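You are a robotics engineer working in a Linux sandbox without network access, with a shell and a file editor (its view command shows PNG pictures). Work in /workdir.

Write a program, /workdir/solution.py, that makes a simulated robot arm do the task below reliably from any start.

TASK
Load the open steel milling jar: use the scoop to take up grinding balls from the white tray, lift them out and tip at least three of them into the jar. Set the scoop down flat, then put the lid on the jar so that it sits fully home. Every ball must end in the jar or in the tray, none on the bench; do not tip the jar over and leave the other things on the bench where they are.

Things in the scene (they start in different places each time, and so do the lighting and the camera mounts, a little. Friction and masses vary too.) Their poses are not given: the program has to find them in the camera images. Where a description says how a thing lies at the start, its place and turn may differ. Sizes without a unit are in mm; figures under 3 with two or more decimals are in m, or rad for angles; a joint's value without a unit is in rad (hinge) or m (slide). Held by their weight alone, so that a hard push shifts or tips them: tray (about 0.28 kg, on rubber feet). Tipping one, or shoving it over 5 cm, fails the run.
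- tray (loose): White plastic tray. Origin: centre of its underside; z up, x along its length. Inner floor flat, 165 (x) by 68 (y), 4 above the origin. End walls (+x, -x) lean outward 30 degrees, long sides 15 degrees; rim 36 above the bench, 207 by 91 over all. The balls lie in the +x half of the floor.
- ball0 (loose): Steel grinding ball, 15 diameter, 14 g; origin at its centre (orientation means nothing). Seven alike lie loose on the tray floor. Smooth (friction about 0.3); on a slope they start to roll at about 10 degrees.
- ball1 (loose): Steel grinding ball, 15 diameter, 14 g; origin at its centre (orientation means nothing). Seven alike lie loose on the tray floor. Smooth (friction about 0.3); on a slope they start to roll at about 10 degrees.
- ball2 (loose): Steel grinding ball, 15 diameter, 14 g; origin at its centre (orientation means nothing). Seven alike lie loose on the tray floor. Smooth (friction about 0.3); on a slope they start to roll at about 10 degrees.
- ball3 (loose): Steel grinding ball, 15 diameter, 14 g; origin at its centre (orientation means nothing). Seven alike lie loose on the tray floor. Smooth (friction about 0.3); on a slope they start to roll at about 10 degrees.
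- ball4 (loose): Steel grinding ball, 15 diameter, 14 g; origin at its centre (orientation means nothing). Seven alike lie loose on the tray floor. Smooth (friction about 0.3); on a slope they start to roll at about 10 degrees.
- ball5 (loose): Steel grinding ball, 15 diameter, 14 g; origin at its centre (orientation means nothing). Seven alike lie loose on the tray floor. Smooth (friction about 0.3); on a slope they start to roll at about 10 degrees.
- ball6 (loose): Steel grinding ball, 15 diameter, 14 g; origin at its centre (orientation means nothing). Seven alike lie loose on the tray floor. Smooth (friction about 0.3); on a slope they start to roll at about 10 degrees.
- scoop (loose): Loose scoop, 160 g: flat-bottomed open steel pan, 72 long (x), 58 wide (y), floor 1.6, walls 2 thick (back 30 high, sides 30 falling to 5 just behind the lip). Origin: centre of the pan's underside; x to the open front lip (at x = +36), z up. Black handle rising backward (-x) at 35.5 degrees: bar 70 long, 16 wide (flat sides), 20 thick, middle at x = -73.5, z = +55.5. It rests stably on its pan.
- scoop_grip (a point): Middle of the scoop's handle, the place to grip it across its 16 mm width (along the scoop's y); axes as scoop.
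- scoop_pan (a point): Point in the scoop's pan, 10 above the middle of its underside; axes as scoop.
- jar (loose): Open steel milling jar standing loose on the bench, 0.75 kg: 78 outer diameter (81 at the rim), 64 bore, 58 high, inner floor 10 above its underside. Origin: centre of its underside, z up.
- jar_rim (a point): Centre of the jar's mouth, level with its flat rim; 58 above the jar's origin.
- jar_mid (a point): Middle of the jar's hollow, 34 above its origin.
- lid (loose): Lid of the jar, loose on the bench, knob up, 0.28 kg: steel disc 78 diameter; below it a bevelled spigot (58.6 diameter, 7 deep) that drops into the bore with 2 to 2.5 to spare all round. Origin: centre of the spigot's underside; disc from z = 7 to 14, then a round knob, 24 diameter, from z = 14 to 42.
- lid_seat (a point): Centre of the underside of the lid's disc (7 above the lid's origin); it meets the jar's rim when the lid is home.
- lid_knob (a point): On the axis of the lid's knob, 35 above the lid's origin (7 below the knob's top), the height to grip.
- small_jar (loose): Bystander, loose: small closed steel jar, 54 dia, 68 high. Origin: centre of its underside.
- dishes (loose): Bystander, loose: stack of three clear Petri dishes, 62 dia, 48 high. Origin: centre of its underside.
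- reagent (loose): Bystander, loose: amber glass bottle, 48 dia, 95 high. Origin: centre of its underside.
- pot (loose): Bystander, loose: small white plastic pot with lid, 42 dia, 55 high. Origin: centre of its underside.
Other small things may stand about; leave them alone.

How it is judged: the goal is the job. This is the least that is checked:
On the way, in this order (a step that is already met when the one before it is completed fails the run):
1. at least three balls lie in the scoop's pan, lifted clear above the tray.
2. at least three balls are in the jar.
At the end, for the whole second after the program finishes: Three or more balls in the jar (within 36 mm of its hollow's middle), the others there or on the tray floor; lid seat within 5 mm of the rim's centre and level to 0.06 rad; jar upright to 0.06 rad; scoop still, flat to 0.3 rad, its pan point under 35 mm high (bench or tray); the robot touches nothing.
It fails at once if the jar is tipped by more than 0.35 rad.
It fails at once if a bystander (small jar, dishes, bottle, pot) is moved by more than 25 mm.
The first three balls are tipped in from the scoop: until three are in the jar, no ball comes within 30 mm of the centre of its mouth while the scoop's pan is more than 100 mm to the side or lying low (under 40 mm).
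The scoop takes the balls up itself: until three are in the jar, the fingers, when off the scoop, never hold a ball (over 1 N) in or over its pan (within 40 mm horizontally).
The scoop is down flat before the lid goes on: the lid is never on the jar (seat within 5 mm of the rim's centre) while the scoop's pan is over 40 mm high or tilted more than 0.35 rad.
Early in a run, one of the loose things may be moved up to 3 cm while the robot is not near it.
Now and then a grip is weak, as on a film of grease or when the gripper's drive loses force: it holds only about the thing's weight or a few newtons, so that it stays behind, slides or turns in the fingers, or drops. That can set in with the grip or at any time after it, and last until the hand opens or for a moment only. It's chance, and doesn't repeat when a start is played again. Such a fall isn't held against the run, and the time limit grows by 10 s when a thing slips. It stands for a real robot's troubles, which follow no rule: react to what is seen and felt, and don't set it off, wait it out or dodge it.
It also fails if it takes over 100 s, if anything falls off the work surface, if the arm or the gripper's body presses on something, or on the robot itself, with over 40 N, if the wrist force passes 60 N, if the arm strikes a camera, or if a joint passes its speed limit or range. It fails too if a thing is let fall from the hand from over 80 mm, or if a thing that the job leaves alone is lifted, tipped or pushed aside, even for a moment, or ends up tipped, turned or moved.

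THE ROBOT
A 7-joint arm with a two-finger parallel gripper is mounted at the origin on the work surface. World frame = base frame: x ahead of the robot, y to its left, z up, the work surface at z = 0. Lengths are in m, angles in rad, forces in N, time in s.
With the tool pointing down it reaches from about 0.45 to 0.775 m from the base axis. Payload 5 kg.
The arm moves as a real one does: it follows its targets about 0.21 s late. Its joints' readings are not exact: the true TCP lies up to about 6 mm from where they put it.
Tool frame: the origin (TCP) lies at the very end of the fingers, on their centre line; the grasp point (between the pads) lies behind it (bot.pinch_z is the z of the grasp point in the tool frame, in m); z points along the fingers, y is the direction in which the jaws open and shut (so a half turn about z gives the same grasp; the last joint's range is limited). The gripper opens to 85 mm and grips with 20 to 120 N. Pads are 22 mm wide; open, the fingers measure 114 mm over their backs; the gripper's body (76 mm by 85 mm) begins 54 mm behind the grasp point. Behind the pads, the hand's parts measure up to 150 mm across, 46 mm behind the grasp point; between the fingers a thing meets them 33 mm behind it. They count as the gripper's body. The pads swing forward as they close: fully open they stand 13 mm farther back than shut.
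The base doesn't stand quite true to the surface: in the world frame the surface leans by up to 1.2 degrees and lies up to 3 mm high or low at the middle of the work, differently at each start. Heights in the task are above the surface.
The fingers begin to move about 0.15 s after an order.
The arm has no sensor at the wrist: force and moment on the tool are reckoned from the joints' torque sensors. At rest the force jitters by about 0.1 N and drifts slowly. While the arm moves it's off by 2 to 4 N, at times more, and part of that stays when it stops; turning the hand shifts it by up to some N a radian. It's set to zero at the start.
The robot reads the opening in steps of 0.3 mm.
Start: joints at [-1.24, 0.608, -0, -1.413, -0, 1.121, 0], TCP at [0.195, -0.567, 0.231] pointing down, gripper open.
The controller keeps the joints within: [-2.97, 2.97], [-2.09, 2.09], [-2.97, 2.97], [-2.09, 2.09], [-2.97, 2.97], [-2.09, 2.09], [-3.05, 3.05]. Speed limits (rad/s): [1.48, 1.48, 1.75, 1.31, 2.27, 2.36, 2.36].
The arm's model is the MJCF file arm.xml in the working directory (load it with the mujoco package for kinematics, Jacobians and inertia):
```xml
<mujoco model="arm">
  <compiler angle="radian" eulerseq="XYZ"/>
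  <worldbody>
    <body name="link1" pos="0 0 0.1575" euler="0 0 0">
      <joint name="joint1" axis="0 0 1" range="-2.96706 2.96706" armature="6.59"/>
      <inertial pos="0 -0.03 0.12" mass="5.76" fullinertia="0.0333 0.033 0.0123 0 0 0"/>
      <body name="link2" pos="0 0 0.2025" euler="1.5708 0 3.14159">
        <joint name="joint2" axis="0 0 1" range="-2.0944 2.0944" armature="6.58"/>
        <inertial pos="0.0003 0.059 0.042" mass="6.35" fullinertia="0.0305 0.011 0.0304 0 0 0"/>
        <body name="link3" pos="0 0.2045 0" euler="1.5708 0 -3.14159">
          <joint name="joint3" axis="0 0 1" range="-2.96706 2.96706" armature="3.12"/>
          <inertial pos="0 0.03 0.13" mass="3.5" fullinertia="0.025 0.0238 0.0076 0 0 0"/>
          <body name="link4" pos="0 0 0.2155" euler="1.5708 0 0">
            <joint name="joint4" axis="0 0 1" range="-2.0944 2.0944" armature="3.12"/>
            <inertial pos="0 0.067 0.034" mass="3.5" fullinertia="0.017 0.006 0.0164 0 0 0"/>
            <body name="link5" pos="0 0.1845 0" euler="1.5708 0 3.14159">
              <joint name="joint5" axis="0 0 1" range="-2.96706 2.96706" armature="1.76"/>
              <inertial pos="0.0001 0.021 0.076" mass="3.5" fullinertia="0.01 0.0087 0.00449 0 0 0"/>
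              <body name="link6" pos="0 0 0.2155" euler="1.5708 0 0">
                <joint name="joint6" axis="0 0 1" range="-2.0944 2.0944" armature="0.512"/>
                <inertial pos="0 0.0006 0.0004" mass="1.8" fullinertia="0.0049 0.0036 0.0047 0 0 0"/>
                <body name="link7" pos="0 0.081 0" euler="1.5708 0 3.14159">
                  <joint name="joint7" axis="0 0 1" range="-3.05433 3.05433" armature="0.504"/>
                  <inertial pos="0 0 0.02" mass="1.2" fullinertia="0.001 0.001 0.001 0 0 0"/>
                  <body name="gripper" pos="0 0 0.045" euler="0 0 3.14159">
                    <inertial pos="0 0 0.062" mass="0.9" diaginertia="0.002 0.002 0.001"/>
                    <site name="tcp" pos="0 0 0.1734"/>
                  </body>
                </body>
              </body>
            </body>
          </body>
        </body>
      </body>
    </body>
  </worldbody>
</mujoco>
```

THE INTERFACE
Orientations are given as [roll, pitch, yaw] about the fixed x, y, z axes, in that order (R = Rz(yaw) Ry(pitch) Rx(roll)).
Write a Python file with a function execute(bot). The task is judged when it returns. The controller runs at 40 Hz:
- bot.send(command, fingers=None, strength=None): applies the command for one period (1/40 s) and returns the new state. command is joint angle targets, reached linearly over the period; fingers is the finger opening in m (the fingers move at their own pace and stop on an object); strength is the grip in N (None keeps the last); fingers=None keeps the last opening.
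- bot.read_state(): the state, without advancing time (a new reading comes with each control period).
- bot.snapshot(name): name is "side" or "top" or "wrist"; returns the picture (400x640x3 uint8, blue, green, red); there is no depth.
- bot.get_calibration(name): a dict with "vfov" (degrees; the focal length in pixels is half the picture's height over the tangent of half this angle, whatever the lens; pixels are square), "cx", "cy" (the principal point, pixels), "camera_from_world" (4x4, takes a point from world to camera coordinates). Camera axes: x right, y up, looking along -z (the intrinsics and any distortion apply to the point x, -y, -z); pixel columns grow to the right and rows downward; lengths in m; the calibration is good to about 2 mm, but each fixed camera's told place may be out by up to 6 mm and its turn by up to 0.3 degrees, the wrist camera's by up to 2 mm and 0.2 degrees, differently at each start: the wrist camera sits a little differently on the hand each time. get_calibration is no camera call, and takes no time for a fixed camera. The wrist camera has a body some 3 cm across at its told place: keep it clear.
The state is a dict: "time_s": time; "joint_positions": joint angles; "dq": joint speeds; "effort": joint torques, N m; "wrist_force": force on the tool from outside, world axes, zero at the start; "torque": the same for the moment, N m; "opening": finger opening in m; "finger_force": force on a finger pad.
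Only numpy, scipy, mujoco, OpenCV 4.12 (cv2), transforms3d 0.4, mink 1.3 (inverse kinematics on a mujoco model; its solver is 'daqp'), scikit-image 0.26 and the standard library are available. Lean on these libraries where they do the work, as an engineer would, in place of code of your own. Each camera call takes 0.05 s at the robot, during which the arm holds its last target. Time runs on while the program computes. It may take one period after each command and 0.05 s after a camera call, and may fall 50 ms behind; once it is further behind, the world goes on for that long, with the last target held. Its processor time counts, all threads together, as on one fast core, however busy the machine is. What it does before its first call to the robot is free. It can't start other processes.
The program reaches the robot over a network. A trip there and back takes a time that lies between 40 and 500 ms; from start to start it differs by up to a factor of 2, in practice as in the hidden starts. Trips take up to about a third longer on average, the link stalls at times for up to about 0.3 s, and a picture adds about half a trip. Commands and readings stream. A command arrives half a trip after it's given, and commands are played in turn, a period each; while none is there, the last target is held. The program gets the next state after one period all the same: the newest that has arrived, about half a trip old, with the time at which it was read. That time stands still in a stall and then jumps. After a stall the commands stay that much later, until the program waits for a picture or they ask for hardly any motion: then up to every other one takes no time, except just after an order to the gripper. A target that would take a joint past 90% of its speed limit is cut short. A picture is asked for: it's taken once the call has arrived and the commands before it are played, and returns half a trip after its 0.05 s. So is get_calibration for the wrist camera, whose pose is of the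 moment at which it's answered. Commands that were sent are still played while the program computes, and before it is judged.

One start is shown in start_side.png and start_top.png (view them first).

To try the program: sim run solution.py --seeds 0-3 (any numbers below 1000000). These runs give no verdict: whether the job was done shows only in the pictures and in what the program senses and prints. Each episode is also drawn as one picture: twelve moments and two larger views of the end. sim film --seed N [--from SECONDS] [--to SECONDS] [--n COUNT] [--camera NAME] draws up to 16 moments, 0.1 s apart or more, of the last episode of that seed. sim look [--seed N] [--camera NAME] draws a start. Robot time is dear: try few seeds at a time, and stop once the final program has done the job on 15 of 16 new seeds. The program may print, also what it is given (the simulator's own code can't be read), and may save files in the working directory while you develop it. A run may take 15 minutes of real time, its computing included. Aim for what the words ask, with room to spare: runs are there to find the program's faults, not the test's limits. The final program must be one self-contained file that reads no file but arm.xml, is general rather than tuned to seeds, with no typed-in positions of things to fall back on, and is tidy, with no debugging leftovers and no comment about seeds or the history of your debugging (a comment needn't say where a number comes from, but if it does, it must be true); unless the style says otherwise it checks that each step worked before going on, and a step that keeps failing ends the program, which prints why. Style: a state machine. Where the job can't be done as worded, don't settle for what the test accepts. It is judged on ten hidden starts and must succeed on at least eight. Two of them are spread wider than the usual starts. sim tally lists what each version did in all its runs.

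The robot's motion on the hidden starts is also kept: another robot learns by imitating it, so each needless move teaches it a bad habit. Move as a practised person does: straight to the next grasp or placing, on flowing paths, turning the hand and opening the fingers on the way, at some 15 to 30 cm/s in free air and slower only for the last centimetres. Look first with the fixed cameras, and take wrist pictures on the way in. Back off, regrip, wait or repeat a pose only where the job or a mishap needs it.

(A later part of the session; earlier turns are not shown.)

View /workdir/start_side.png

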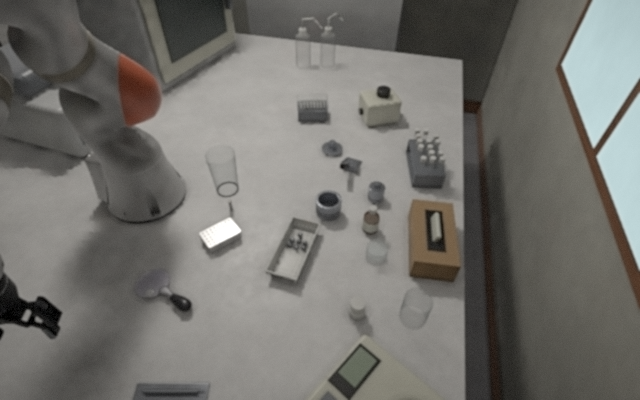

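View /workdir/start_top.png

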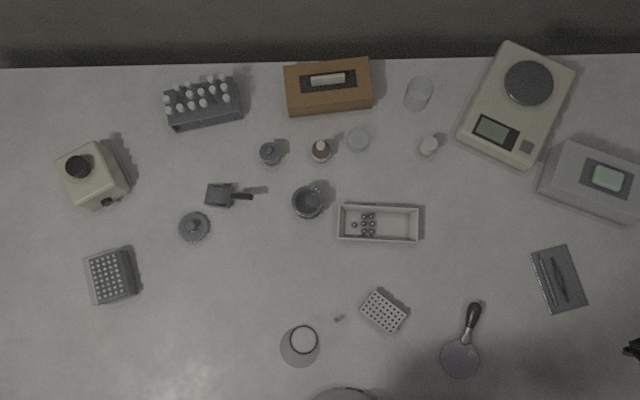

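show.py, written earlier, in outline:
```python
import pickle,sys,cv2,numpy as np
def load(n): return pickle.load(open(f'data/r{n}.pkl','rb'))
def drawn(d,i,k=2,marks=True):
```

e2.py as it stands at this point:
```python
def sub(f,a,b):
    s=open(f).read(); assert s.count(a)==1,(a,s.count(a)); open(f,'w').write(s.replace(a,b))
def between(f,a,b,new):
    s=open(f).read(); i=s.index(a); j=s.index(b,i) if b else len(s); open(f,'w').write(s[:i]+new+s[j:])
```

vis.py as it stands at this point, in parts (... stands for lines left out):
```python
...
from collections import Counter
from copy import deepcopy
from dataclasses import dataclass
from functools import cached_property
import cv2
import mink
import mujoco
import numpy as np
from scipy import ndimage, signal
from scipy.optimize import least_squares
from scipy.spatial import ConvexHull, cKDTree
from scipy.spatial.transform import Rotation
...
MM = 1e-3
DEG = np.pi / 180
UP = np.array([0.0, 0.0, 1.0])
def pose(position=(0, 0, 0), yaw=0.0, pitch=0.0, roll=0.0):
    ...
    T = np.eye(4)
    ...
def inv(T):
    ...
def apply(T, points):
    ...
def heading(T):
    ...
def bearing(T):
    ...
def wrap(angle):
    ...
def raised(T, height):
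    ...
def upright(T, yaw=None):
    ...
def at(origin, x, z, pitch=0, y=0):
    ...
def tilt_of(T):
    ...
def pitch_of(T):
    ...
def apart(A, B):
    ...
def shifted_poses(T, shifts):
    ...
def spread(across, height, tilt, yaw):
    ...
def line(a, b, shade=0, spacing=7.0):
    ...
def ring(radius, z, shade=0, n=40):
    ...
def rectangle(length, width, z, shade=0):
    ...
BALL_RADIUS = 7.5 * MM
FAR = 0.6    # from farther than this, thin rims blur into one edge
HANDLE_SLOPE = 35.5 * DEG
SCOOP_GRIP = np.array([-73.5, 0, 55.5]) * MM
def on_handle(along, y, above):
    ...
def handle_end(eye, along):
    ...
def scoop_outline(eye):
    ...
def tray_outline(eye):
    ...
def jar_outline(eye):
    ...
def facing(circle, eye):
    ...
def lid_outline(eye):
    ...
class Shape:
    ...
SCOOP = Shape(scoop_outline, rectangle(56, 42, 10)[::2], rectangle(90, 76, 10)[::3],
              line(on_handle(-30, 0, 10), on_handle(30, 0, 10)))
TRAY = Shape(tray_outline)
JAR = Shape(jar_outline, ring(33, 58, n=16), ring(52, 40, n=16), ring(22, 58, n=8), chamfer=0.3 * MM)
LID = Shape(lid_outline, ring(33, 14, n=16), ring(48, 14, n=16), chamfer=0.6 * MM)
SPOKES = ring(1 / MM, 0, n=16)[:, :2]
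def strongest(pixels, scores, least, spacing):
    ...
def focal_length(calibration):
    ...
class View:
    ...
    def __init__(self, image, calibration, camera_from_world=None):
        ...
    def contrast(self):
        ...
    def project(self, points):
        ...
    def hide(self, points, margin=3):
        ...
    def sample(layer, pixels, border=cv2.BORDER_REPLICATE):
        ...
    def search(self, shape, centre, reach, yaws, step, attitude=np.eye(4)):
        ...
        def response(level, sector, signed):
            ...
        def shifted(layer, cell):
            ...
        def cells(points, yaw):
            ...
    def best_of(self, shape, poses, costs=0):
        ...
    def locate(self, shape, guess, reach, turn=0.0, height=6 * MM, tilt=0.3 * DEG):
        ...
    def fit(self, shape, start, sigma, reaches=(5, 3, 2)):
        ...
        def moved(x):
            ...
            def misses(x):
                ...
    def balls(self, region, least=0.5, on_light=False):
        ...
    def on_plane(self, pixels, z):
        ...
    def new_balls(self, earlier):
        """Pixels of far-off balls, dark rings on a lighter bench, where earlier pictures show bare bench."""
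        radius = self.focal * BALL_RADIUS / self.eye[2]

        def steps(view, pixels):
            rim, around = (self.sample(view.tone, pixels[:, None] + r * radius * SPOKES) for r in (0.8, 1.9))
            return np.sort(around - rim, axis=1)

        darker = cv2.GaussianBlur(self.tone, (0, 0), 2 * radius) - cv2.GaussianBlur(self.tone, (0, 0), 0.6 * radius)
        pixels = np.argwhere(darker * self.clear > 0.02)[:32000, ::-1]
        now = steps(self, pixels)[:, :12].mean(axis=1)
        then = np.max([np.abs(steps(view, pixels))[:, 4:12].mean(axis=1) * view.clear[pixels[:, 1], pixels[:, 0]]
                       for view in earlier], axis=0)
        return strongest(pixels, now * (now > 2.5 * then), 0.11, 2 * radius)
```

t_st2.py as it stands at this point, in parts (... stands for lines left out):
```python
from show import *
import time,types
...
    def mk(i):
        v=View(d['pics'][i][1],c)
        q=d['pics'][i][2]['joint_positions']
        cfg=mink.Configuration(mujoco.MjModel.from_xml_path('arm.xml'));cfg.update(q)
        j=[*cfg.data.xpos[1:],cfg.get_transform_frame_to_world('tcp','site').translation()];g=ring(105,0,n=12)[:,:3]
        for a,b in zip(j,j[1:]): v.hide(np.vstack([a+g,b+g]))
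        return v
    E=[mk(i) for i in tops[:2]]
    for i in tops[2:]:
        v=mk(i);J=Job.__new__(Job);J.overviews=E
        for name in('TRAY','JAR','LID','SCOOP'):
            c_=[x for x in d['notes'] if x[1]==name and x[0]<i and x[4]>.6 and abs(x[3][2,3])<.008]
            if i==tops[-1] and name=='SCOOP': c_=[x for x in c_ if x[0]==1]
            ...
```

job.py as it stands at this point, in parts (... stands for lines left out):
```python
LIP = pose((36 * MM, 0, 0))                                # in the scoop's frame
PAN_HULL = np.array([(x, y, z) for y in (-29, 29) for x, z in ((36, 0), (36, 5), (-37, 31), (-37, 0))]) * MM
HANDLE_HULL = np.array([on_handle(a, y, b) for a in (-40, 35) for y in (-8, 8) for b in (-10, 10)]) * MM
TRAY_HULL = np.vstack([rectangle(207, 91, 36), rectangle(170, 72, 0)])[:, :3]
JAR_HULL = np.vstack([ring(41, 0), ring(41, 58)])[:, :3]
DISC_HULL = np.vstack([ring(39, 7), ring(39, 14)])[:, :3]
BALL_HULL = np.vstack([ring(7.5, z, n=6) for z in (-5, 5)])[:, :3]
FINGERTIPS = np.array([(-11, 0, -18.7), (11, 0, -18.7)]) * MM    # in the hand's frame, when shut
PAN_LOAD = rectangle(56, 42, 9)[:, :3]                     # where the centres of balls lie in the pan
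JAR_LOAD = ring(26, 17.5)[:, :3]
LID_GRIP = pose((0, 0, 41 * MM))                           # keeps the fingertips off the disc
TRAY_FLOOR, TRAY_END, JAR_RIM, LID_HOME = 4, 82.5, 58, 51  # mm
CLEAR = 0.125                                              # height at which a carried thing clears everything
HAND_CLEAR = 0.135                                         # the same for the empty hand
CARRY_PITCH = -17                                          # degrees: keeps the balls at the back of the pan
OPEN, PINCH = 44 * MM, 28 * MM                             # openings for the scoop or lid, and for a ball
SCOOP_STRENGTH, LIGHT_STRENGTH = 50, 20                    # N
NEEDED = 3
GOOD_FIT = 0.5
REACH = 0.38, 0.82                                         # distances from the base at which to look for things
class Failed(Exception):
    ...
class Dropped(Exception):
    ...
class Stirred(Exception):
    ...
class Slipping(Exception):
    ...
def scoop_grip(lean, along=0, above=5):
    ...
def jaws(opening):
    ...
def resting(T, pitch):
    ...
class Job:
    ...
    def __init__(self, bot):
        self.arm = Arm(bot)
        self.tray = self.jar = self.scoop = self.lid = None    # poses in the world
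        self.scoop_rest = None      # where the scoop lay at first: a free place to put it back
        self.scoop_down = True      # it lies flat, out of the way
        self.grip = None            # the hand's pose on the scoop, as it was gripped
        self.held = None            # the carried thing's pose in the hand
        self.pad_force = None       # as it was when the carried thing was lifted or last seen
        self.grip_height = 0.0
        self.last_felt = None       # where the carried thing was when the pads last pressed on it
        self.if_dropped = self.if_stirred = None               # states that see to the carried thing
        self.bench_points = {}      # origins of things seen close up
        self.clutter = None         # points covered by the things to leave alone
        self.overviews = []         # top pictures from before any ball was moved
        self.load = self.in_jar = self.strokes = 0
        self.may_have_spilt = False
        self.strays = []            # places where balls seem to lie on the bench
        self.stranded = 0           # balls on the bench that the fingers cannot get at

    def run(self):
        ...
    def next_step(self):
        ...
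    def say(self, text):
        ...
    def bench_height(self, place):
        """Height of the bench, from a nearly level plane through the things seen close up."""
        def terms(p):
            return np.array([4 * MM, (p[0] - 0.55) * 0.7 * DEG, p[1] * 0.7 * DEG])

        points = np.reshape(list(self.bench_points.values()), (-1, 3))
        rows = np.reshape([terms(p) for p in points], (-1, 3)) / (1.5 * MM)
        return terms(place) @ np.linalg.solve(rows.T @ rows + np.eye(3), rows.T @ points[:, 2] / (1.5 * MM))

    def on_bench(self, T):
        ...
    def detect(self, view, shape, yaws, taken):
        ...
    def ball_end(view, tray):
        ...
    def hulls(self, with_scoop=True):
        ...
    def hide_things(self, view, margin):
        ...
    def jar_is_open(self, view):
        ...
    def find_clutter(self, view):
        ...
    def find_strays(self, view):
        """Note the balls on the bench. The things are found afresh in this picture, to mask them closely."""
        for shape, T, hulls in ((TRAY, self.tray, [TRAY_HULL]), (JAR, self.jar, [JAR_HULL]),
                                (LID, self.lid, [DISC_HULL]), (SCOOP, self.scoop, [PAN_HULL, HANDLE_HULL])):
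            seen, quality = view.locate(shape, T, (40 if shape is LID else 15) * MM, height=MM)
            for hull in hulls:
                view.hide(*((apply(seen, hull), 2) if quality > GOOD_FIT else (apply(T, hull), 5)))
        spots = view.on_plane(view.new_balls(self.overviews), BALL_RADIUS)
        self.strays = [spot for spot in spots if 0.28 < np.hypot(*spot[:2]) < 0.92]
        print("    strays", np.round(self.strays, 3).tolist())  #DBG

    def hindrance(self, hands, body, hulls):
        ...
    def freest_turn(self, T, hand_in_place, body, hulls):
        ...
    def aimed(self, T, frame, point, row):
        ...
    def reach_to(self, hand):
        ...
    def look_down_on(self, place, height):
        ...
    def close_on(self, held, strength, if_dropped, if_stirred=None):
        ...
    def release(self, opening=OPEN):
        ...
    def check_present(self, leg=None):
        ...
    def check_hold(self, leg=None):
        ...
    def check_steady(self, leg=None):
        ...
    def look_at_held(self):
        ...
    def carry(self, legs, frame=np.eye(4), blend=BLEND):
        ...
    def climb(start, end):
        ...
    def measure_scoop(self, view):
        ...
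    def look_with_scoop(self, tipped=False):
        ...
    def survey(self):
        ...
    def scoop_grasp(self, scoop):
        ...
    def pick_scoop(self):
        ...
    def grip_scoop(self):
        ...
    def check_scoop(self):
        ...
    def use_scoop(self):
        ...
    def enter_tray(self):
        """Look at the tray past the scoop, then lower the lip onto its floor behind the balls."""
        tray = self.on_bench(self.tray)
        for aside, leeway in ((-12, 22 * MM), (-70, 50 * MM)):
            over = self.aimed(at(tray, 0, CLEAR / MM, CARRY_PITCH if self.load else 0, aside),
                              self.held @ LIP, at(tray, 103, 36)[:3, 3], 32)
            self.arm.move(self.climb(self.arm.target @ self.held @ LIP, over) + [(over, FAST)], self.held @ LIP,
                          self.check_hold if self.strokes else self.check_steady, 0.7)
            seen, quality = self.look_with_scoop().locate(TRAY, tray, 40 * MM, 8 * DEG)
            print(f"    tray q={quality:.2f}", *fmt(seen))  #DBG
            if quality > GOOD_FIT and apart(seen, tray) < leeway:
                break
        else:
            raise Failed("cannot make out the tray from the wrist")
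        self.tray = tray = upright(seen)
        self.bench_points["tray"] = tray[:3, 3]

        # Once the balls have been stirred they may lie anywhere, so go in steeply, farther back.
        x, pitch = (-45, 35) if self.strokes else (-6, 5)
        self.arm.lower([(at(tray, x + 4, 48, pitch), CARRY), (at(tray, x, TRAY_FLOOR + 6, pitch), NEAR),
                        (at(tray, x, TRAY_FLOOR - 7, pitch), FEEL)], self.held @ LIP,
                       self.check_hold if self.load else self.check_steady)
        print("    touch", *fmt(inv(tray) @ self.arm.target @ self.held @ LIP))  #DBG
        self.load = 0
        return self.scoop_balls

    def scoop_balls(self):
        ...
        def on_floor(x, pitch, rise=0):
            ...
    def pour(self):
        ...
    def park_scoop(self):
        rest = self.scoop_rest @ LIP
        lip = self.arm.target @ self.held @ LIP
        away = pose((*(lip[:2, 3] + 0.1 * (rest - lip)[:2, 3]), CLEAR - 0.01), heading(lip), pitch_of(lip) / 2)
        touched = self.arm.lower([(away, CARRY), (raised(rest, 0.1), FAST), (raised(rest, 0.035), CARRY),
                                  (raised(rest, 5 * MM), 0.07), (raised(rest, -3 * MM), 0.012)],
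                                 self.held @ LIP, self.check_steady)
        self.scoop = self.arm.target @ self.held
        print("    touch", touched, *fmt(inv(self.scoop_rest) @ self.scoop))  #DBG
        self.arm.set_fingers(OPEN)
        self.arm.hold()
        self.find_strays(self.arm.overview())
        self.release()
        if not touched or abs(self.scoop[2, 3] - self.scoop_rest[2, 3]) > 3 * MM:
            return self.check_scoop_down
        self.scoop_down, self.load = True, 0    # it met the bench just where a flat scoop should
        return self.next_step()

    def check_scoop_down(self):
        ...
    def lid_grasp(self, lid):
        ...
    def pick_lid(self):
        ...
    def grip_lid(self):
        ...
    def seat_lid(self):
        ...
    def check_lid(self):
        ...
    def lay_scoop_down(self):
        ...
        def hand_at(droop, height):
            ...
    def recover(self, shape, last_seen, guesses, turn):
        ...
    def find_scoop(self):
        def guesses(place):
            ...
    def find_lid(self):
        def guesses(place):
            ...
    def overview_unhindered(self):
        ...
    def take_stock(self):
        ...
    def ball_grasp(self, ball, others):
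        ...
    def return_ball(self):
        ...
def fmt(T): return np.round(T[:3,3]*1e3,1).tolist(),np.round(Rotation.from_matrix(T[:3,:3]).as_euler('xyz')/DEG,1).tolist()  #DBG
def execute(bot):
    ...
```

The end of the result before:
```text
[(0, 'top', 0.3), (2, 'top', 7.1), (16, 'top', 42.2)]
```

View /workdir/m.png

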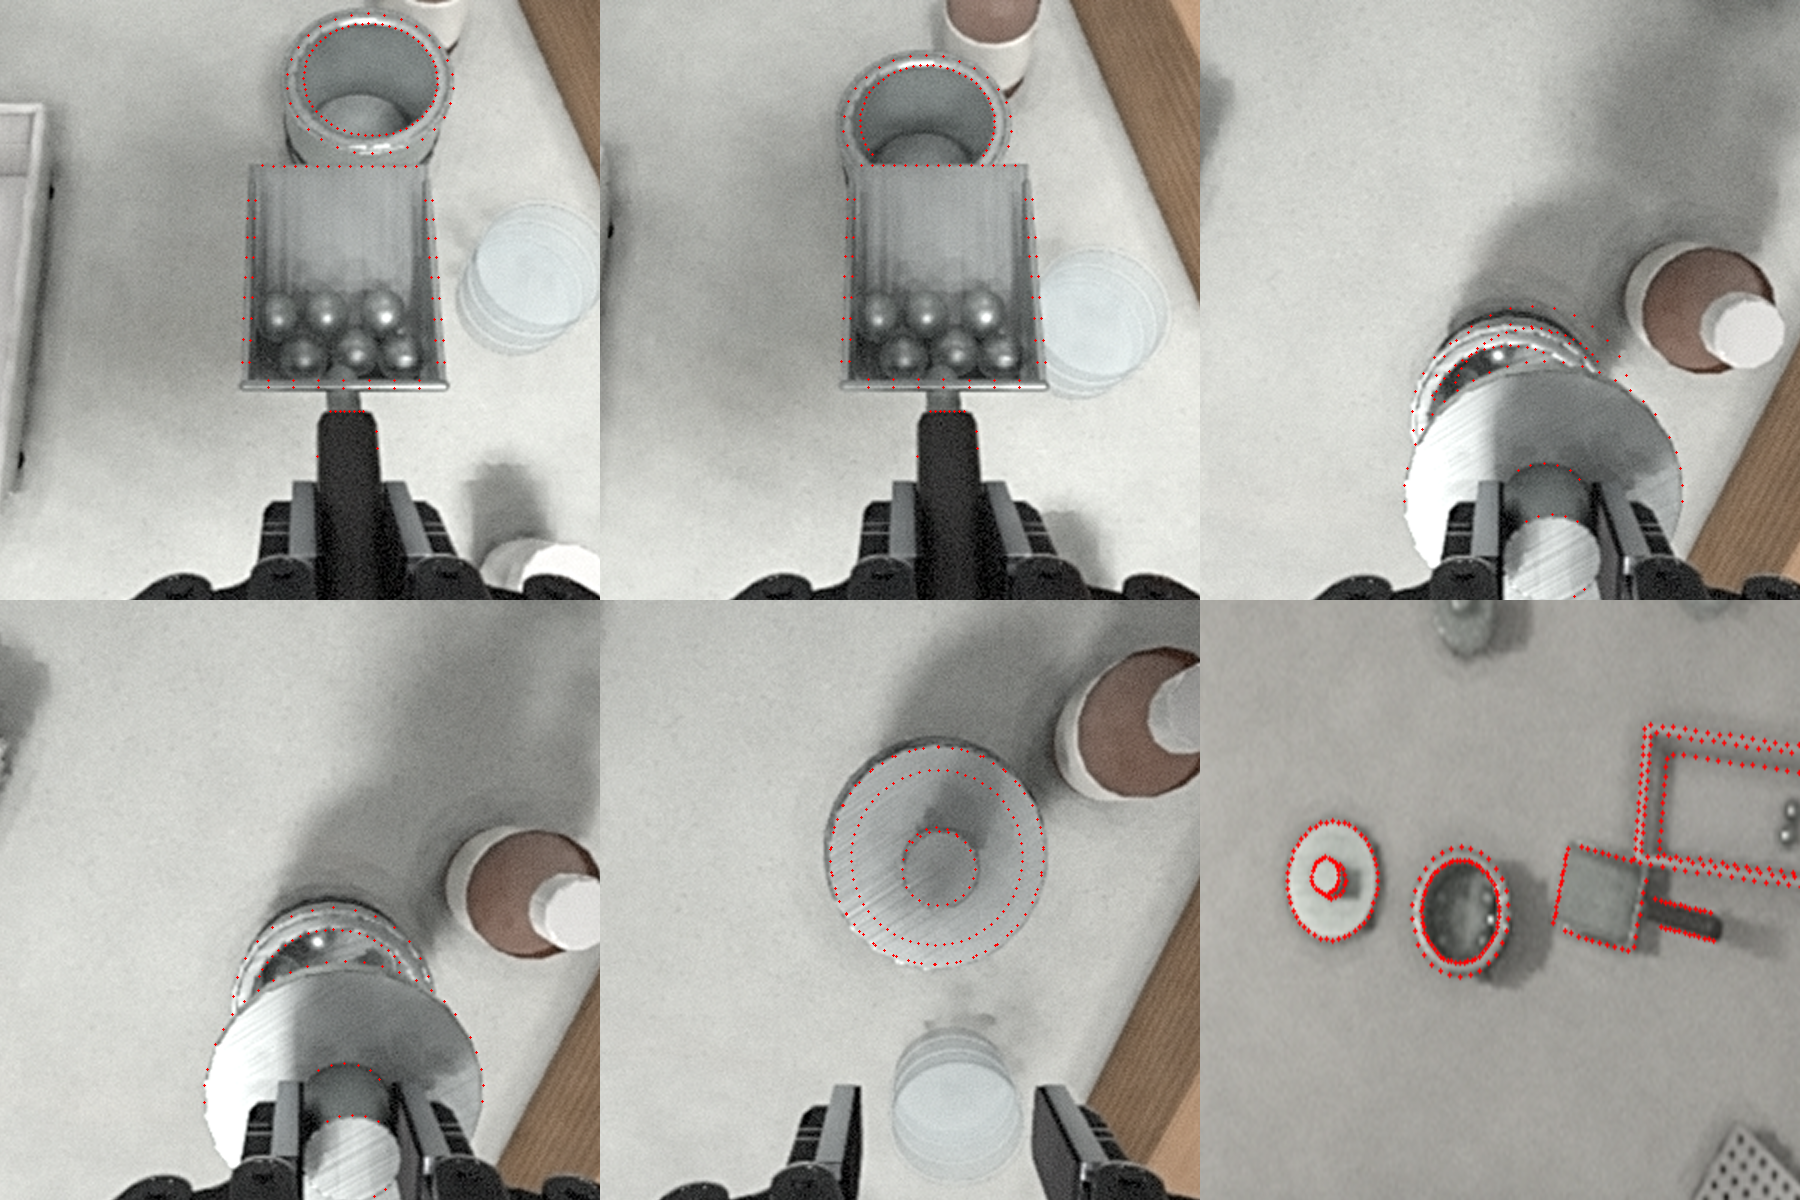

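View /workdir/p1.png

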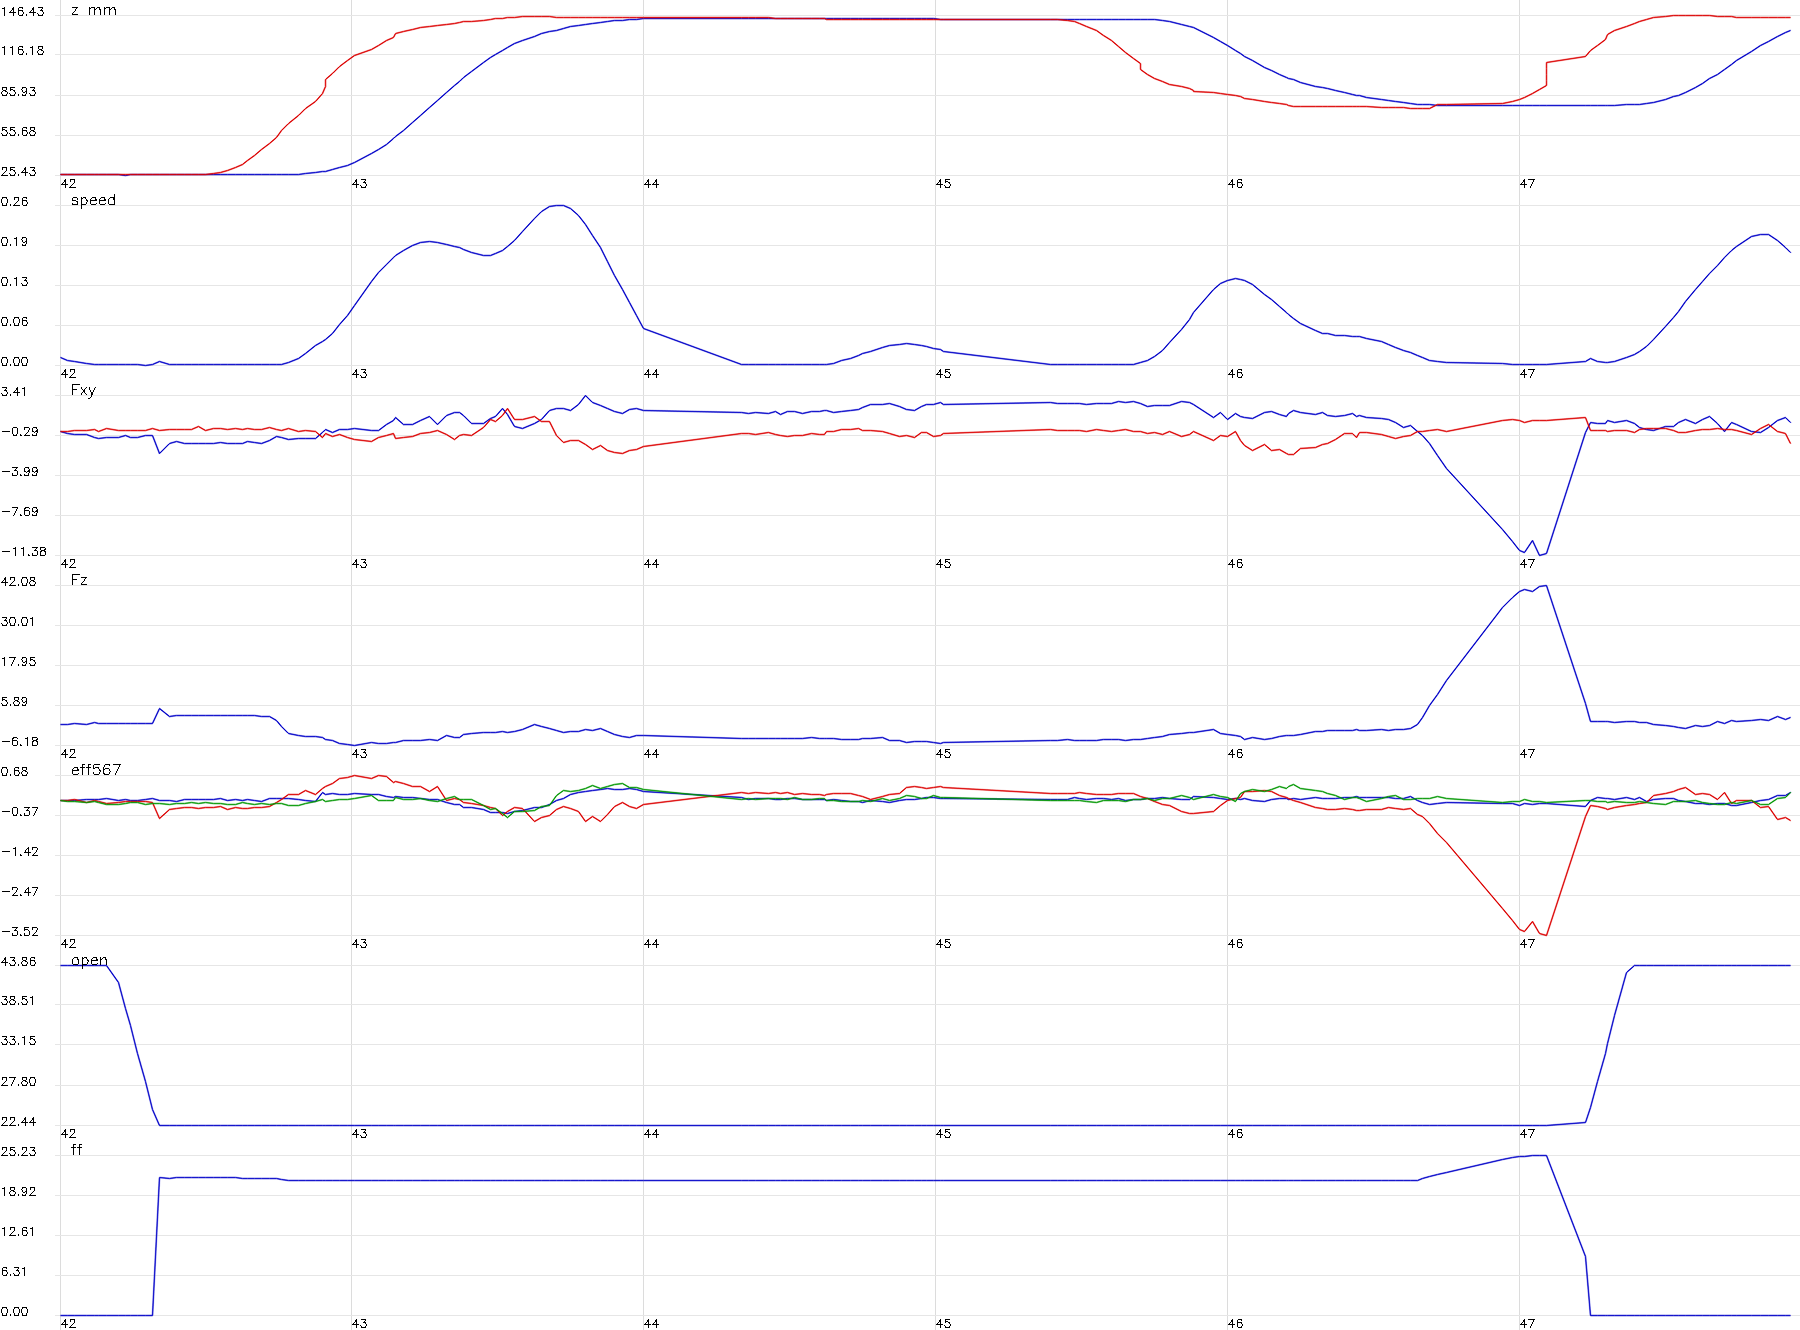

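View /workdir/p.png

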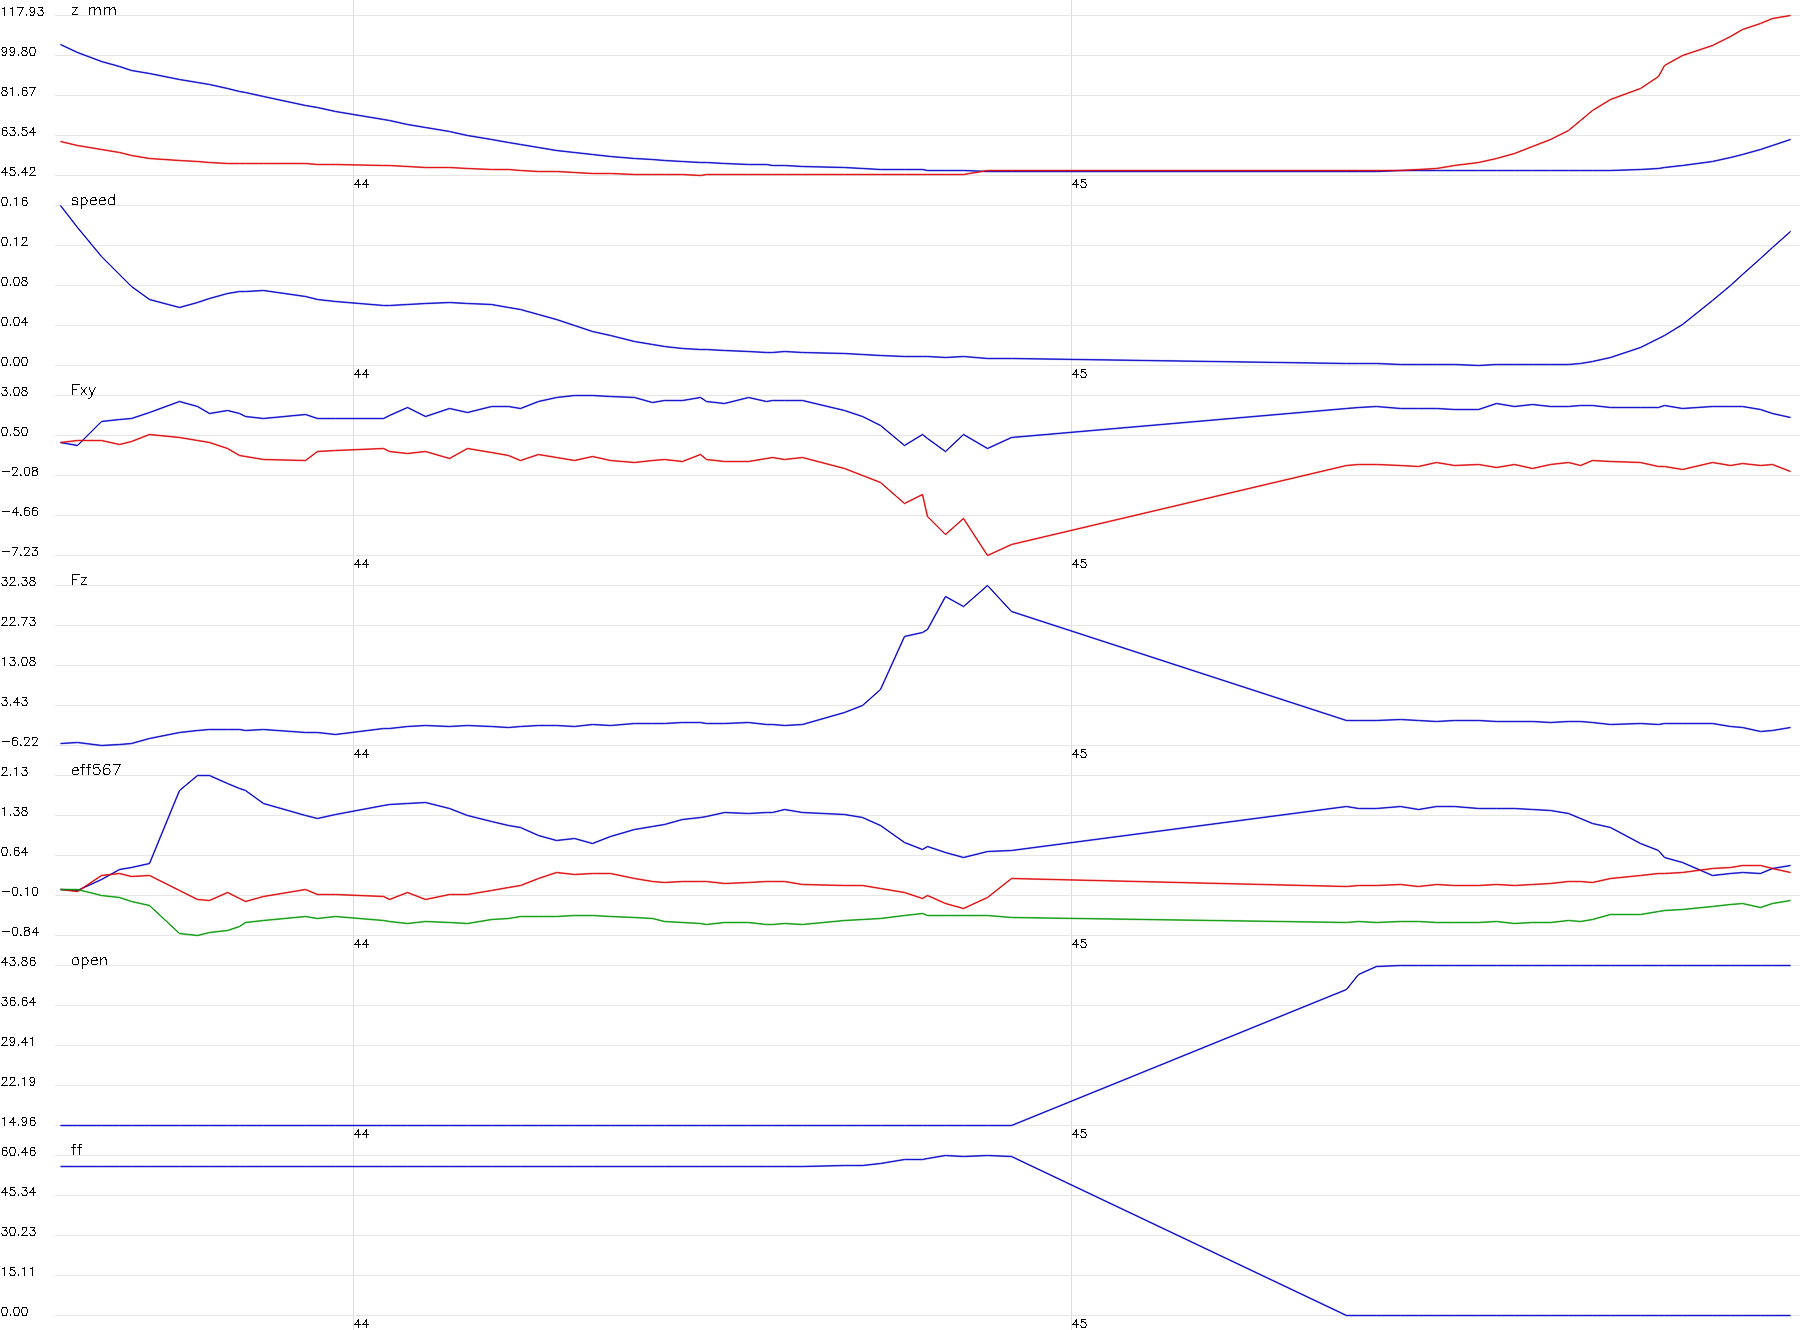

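```bash
cd /workdir && python - <<'EOF'
from show import *
for n,t in ((17,12.1),(18,28.4),(16,12.5)):
    d=load(n);cfg=mink.Configuration(mujoco.MjModel.from_xml_path('arm.xml'))
    out=[]
    for q,f,s in d['log']:
        if t-.6<s['time_s']<t+1.6:
            cfg.update(s['joint_positions']);out.append((round(s['time_s'],2),round(cfg.get_transform_frame_to_world('tcp','site').translation()[2]*1e3,1),round(s['wrist_force'][2],1)))
    print(n,*[tuple(map(float,o)) for o in out[::4]])
EOF
python - <<'EOF'
from e2 import *
sub('vis.py','''        return strongest(pixels, now * (now > 2.5''','''        core, rim = (self.sample(self.tone, pixels[:, None] + r * radius * SPOKES) for r in (0.3, 0.8));hl=core.max(axis=1) - np.median(rim, axis=1)  #TMP
        print([(p.tolist(),round(float(now[(pixels==p).all(1)][0]),2),round(float(hl[np.abs(pixels-p).max(1)<=1].max()),2)) for p in strongest(pixels, now * (now > 2.5 * then), 0.11, 2 * radius)])  #TMP
        return strongest(pixels, now * (now > 2.5''')
EOF
cat vis.py arm.py job.py > build.py; sed -i 's/if i==tops\[-1\] and name/if 0 and name/' t_st2.py; python t_st2.py 12 14 18; sed -i '/#TMP/d' vis.py
```

```text
17 (11.52, 108.0, 0.4) (11.62, 94.4, -0.8) (11.72, 83.2, -0.6) (11.82, 73.2, 0.3) (11.9, 65.9, -0.8) (12.02, 59.3, -1.2) (12.12, 57.2, 8.2) (12.19, 56.6, 9.8) (12.31, 55.8, 10.5) (12.41, 56.1, 6.9) (12.52, 56.8, 3.4) (12.61, 56.9, 1.6) (12.71, 56.7, 1.6) (12.82, 56.1, 2.2) (12.88, 55.8, 3.1) (13.02, 55.0, 5.4) (13.1, 54.6, 7.0) (13.22, 54.1, 7.8) (13.31, 53.9, 8.7) (13.41, 53.8, 8.9) (13.51, 53.8, 8.5) (13.61, 53.8, 8.7)
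18 (27.82, 118.2, -0.5) (27.91, 106.2, -1.1) (28.02, 94.3, -0.6) (28.12, 84.5, 0.3) (28.22, 76.3, -0.6) (28.31, 72.0, 0.9) (28.38, 70.5, 6.5) (28.5, 69.5, 8.3) (28.62, 69.1, 7.6) (28.72, 69.9, 5.2) (28.82, 70.3, 3.8) (28.92, 70.2, 3.3) (29.0, 69.8, 3.2) (29.11, 69.3, 3.8) (29.2, 68.8, 4.5) (29.32, 68.2, 3.9) (29.41, 67.8, 4.4) (29.51, 67.6, 4.3) (29.61, 67.6, 4.4) (29.72, 67.7, 4.2) (29.82, 67.7, 4.6) (29.92, 67.8, 4.5)
16 (11.92, 60.8, -3.2) (12.02, 60.0, -3.2) (12.11, 59.3, -3.2) (12.18, 58.8, -3.1) (12.31, 58.0, -3.0) (12.4, 57.3, -2.4) (12.52, 56.6, 1.3) (12.61, 56.1, 3.7) (12.72, 55.7, 6.0) (12.82, 56.2, 3.6) (12.91, 56.4, 2.1) (13.01, 56.4, 0.9) (13.11, 56.2, -0.1) (13.21, 55.8, 0.2) (13.29, 55.6, 0.6) (13.42, 55.1, -0.3) (13.51, 54.8, -0.5) (13.6, 54.6, -0.4) (13.72, 54.5, 0.0) (13.81, 54.5, -0.0) (13.91, 54.4, 0.0) (14.02, 54.4, -0.2)
[([193, 218], 0.31, 0.35), ([395, 213], 0.24, 0.08), ([292, 211], 0.16, 0.05), ([306, 273], 0.15, 0.2)]
    strays [[0.548, 0.367, 0.008], [0.547, -0.166, 0.008], [0.56, 0.106, 0.008], [0.397, 0.073, 0.008]]
12 8 0.23
[]
    strays []
12 19 0.197
[([257, 206], 0.28, 0.45), ([297, 251], 0.28, 0.11), ([382, 205], 0.28, 0.16), ([341, 165], 0.26, 0.35), ([329, 223], 0.25, 0.27), ([260, 239], 0.25, 0.42)]
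    strays [[0.575, 0.199, 0.008], [0.454, 0.095, 0.008], [0.57, -0.133, 0.008], [0.681, -0.028, 0.008], [0.525, 0.01, 0.008], [0.488, 0.191, 0.008]]
14 8 0.243
[([341, 165], 0.26, 0.33)]
    strays [[0.681, -0.028, 0.008]]
14 22 0.242
[([342, 219], 0.2, 0.07), ([247, 231], 0.16, 0.09), ([250, 213], 0.12, 0.13), ([338, 236], 0.12, 0.11)]
    strays [[0.522, -0.02, 0.008], [0.493, 0.23, 0.008], [0.541, 0.223, 0.008], [0.477, -0.008, 0.008]]
18 16 0.24
```

```bash
cd /workdir && python - <<'EOF'
from e2 import *
sub('job.py','''            seen, quality = view.locate(shape, T, (40 if shape is LID else 15) * MM, height=MM)
            for hull in hulls:
                view.hide(*((apply(seen, hull), 2) if quality > GOOD_FIT else (apply(T, hull), 5)))
''','''            reach = (40 if shape is LID else 15) * MM
            seen, quality = view.locate(shape, T, reach, height=MM)
            # Only after a spill is it worth going to look at what may be a thing's shadow.
            margin = 2 if self.may_have_spilt else 7
            if quality < GOOD_FIT:
                seen, margin = T, margin + round(reach * view.focal / view.eye[2])
            for hull in hulls:
                view.hide(apply(seen, hull), margin)
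''')
sub('job.py','''        self.bench_points["tray"] = tray[:3, 3]

''','''
''')
sub('job.py','''        print("    touch", *fmt(inv(tray) @ self.arm.target @ self.held @ LIP))  #DBG
''','''        print("    touch", *fmt(inv(tray) @ self.arm.target @ self.held @ LIP))  #DBG
        self.bench_points.setdefault("tray", (self.arm.target @ self.held @ LIP)[:3, 3] - (TRAY_FLOOR + 1) * MM * UP)
''')
sub('job.py','(raised(rest, 5 * MM), 0.07), (raised(rest, -3 * MM), 0.012)]','(raised(rest, 4.5 * MM), 0.06), (raised(rest, -2 * MM), FEEL)]')
sub('job.py','# origins of things seen close up','# points of the bench under things seen close up or touched')
sub('job.py','through the things seen close up."""','through the points known so far."""')
EOF
cat vis.py arm.py job.py > build.py; sim run dev.py --seeds 15-18 | grep -v "^    \["
```

```text
seed 15: ran (68.71 s, 3.13 s of it while the program computed)
  peaks (forces smoothed over 0.04 s; joint_speed as a share of its limit): {'wrist_N': 36.17, 'joint_speed': 0.63}
  printed:
      0.1 s  survey
        tray 0.71 [465.9, -207.7, 0.0] [0.0, 0.0, 76.9]
        jar 0.99 [660.0, 46.4, 0.0] [0.0, 0.0, 0.0]
        scoop 0.88 [597.1, 287.1, 0.0] [0.0, 0.0, 99.1]
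        lid 0.84 [544.7, 453.0, 0.0] [0.0, 0.0, -0.0]
      0.5 s  pick scoop
        scoop q=0.74 [587.7, 263.8, 1.4] [-0.0, 0.0, 95.0]
      5.6 s  grip scoop
        tray top q=0.75 [466.3, -204.7, -0.3] [0.1, -0.1, 77.0]
      7.8 s  enter tray
        held q=0.52 [37.2, -0.5, 2.1] [0.0, -1.3, -0.1]
        load 0
        tray q=0.92 [467.1, -203.3, -6.5] [0.0, -0.1, 77.6]
        touch [-6.0, -0.0, 5.3] [-0.0, 5.0, -0.0]
     13.8 s  scoop balls
        held q=0.71 [38.6, -0.5, -5.2] [-0.0, -4.1, -0.1]
     17.4 s    the scoop is slipping
     17.4 s  lay scoop down
        held q=0.62 [38.6, -0.5, -5.2] [-0.0, -4.1, -0.1]
        held q=0.59 [38.8, -0.7, -5.4] [-0.0, -4.1, -0.2]
     23.0 s  check scoop down
        down q=0.35 [-2.3, -4.1, -4.6] [-0.0, -0.0, -3.5] []
     23.5 s  find scoop
        match q=0.74 [587.7, 261.2, 0.8] [0.2, 0.0, 96.0]
        match q=0.54 [582.8, 268.8, 26.4] [-2.2, -41.3, 101.8]
        match q=0.52 [587.3, 267.2, 11.6] [3.4, -14.0, 94.2]
        match q=0.54 [587.9, 256.2, -0.6] [-1.5, 8.9, 97.1]
     25.1 s  grip scoop
     28.6 s  check scoop
        held q=0.60 [36.3, -1.0, 0.5] [0.0, -0.2, -0.2]
        load 0
     29.1 s  enter tray
        held q=0.56 [36.5, -1.0, 0.7] [0.0, -0.3, -0.2]
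        load 0
        tray q=0.86 [467.2, -202.7, -6.8] [0.0, -0.0, 77.6]
        touch [-45.1, 0.0, 2.4] [0.0, 35.0, -0.0]
     35.3 s  scoop balls
        held q=0.62 [36.7, -1.1, 0.9] [0.1, -0.4, 0.0]
        load 1
     39.8 s    1 balls in the pan
     39.8 s  enter tray
        held q=0.64 [36.9, -1.0, 1.2] [0.1, -0.5, 0.3]
        load 1
        tray q=0.81 [467.9, -202.7, -4.5] [0.0, -0.1, 77.7]
        touch [-45.0, 0.0, -0.2] [0.0, 35.0, 0.0]
     44.9 s  scoop balls
        held q=0.71 [36.9, -0.9, 1.3] [0.1, -0.6, 0.4]
        load 1
     49.2 s    1 balls in the pan
     49.2 s  enter tray
        held q=0.66 [36.9, -0.9, 1.4] [0.1, -0.7, 0.6]
        load 1
        tray q=0.85 [468.2, -201.8, -5.3] [-0.0, -0.1, 77.6]
        touch [-45.0, 0.0, 0.9] [0.0, 35.0, -0.0]
     54.2 s  scoop balls
        held q=0.70 [36.9, -0.8, 1.3] [0.2, -0.8, 0.5]
        load 0
     58.5 s    0 balls in the pan
     58.5 s  enter tray
        held q=0.62 [37.0, -0.5, 1.3] [0.2, -0.9, 0.7]
        load 1
        tray q=0.89 [467.7, -200.3, -7.0] [0.0, -0.0, 77.6]
        touch [-45.0, 0.0, 2.5] [0.0, 35.0, 0.0]
     62.9 s  scoop balls
        held q=0.65 [36.8, -0.7, 1.1] [0.2, -0.9, 0.7]
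        load 1
     67.1 s    1 balls in the pan
    Stopped: enter_tray keeps failing.
    saved 22
seed 16: ran (38.24 s, 1.68 s of it while the program computed)
  peaks (forces smoothed over 0.04 s; joint_speed as a share of its limit): {'wrist_N': 10.98, 'joint_speed': 0.53}
  printed:
      0.1 s  survey
        tray 0.88 [567.1, -266.8, 0.0] [0.0, 0.0, 85.6]
        jar 0.99 [570.4, 53.7, 0.0] [0.0, 0.0, -0.0]
        scoop 0.91 [477.7, 314.6, 0.0] [0.0, 0.0, 98.8]
        lid 0.83 [581.5, 341.0, 0.0] [0.0, 0.0, -0.0]
      0.5 s  pick scoop
        scoop q=0.68 [477.1, 353.3, 0.0] [-0.0, -0.0, 99.2]
      5.5 s  grip scoop
        tray top q=0.84 [567.1, -266.5, 0.2] [0.1, 0.1, 85.5]
      7.7 s  enter tray
        held q=0.50 [41.0, 0.6, 14.9] [-0.1, -7.7, 0.4]
        load 0
        tray q=0.95 [573.0, -254.4, 4.3] [0.0, -0.0, 86.1]
        touch [-5.3, 0.1, 16.9] [0.0, 5.1, 0.0]
     13.3 s  scoop balls
        held q=0.42 [40.9, 0.6, 14.7] [-0.1, -7.6, 0.5]
        load 5
     17.0 s    5 balls in the pan
     17.0 s  pour
        held q=0.50 [40.1, 0.2, 13.3] [-0.0, -6.9, 0.2]
        load 5
        jar q=0.72 [572.1, 60.8, 7.6] [0.0, -0.0, 85.7] [570.4, 53.7, 7.4] [0.0, 0.0, 85.7]
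        held q=0.52 [43.9, 1.0, 24.0] [-0.1, -10.4, 0.4]
        load 0
     22.4 s    5 tipped in, 3 to be seen past the lip
     22.4 s  park scoop
        touch True [0.0, -0.0, 10.9] [-0.0, -0.0, -0.0]
        strays []
     25.8 s  check scoop down
        down q=0.58 [-1.0, 1.1, 0.0] [0.0, 0.0, 1.3] []
     26.3 s  pick lid
        lid q=0.81 [580.9, 351.9, 0.6] [-0.1, 0.0, -0.0] [581.5, 341.0, 0.8] [0.0, 0.0, -0.0]
     28.2 s  grip lid
     30.2 s  seat lid
        lid held q=0.87 [-0.2, 0.3, -39.6] [0.0, -0.0, 0.0]
        jar q=0.77 [570.8, 64.3, 7.4] [-0.0, 0.0, 98.8] [572.1, 60.8, 7.4] [0.0, 0.0, 98.8]
        touch [0.0, 0.0, 53.5] [0.0, -0.0, 0.0]
     35.3 s  check lid
        lid q=0.87 [0.8, 0.1, 51.2] [-0.7, -0.4, -0.0]
     36.8 s  done: 5 balls in the jar, lid home
    saved 19
seed 17: ran (42.24 s, 1.97 s of it while the program computed)
  peaks (forces smoothed over 0.04 s; joint_speed as a share of its limit): {'wrist_N': 11.19, 'joint_speed': 0.61}
  printed:
      0.1 s  survey
        tray 0.74 [423.7, -231.9, 0.0] [0.0, 0.0, 86.3]
        jar 0.93 [506.7, -26.3, 0.0] [0.0, 0.0, -0.0]
        scoop 0.84 [610.3, 288.1, 0.0] [0.0, 0.0, 107.1]
        lid 0.86 [476.8, 342.4, 0.0] [0.0, 0.0, -0.0]
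      0.3 s  pick scoop
        scoop q=0.78 [613.3, 288.7, 7.7] [-0.1, -0.1, 107.5]
      5.1 s  grip scoop
        tray top q=0.67 [423.3, -233.0, -0.2] [0.0, -0.1, 86.0]
      7.1 s  enter tray
      7.3 s    the scoop is slipping
      7.3 s  lay scoop down
        held q=0.80 [35.7, 0.2, -0.3] [-0.0, -0.1, 0.1]
      7.8 s  find scoop
        match q=1.00 [613.1, 288.0, 4.7] [-0.6, 0.5, 107.6]
        match q=0.55 [611.1, 295.6, 24.5] [4.3, -41.9, 105.2]
        match q=0.58 [618.6, 290.6, 8.6] [-0.8, -14.5, 108.1]
        match q=0.74 [615.1, 283.3, 0.4] [-2.5, 9.8, 108.4]
      9.3 s  grip scoop
     11.6 s  enter tray
        held q=0.86 [36.0, -0.1, 0.6] [0.0, -0.1, -0.1]
        load 0
        tray q=0.89 [433.8, -232.0, -4.5] [-0.0, -0.0, 86.8]
        touch [-6.1, -0.0, 3.4] [-0.0, 5.0, -0.0]
     17.5 s  scoop balls
        held q=0.89 [36.3, 0.0, 1.0] [0.0, -0.3, -0.0]
        load 5
     21.0 s    5 balls in the pan
     21.0 s  pour
        held q=0.86 [36.2, 0.1, 1.1] [0.0, -0.4, -0.0]
        load 5
        jar q=0.81 [530.6, -9.0, 2.0] [-0.1, -0.1, 86.9] [506.7, -26.3, -0.4] [0.0, 0.0, 86.9]
        held q=0.54 [35.4, 0.2, 0.3] [0.0, 0.1, 0.0]
        load 0
     26.1 s    5 tipped in, 5 to be seen past the lip
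     26.1 s  park scoop
        touch True [-0.0, -0.1, -1.0] [-0.0, -0.0, -0.0]
        strays []
     30.4 s  pick lid
        lid q=0.77 [477.8, 340.3, 7.0] [0.0, -0.0, 0.0] [476.8, 342.4, 7.6] [0.0, 0.0, -0.0]
     32.3 s  grip lid
     34.2 s  seat lid
        lid held q=0.90 [-0.2, 0.2, -40.4] [-0.0, -0.0, -0.0]
        jar q=0.73 [528.2, -9.5, 0.7] [-0.0, 0.0, 107.5] [530.6, -9.0, 0.8] [0.0, 0.0, 107.5]
        touch [0.0, 0.0, 53.5] [0.0, -0.0, 0.0]
     39.4 s  check lid
        lid q=0.90 [0.6, 0.3, 52.1] [-0.5, -0.9, -0.0]
     40.8 s  done: 5 balls in the jar, lid home
    saved 21
seed 18: ran (38.35 s, 1.67 s of it while the program computed)
  peaks (forces smoothed over 0.04 s; joint_speed as a share of its limit): {'wrist_N': 20.96, 'joint_speed': 0.63}
  printed:
      0.1 s  survey
        tray 0.67 [479.1, -221.7, 0.0] [0.0, 0.0, 77.7]
        jar 0.99 [548.4, 90.4, 0.0] [0.0, 0.0, -0.0]
        scoop 0.60 [608.7, 314.9, 0.0] [0.0, 0.0, 105.5]
        lid 0.91 [396.3, 259.5, 0.0] [0.0, 0.0, 0.0]
      0.5 s  pick scoop
        scoop q=0.84 [608.4, 318.9, 5.4] [-0.0, -0.1, 103.7]
      5.8 s  grip scoop
        tray top q=0.89 [480.4, -215.1, -0.3] [0.1, -0.1, 77.8]
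      7.8 s  enter tray
        held q=0.71 [35.8, -0.5, 0.0] [-0.0, -0.0, 0.1]
        load 0
        tray q=0.85 [482.8, -214.0, -0.5] [-0.1, -0.1, 78.5]
        touch [-6.0, -0.0, 5.8] [-0.0, 5.0, -0.0]
     13.6 s  scoop balls
        held q=0.70 [35.8, -0.4, -0.2] [-0.0, 0.1, 0.0]
        load 5
     17.2 s    5 balls in the pan
     17.2 s  pour
        held q=0.78 [36.0, -0.4, -0.0] [0.0, 0.0, 0.0]
        load 5
        jar q=0.76 [548.4, 93.3, 2.9] [0.0, -0.0, 78.5] [548.4, 90.4, 3.0] [0.0, 0.0, 78.5]
        held q=0.72 [35.2, -0.5, -1.4] [0.0, 0.7, -0.1]
        load 0
     22.6 s    5 tipped in, 4 to be seen past the lip
     22.6 s  park scoop
        touch True [0.0, -0.1, 0.2] [-0.0, -0.0, 0.0]
        strays []
     26.4 s  pick lid
        lid q=0.88 [408.3, 260.4, 4.0] [-0.1, -0.1, 0.0] [396.3, 259.5, 4.1] [0.0, 0.0, 0.0]
     28.7 s  grip lid
     30.6 s  seat lid
        lid held q=0.93 [-0.2, -0.3, -46.3] [-0.0, -0.0, 0.0]
        jar q=0.86 [546.8, 93.6, 3.0] [-0.0, 0.0, 103.7] [548.4, 93.3, 3.0] [0.0, 0.0, 103.7]
        touch [0.0, 0.0, 53.5] [0.0, -0.0, 0.0]
     35.4 s  check lid
        lid q=0.91 [0.4, 0.6, 52.3] [0.3, 0.1, 0.0]
     36.9 s  done: 5 balls in the jar, lid home
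    saved 20
seed 15 drawn, picture: /workdir/pics/film_28_15.png
seed 16 drawn, picture: /workdir/pics/film_28_16.png
seed 17 drawn, picture: /workdir/pics/film_28_17.png
seed 18 drawn, picture: /workdir/pics/film_28_18.png
4 run
```

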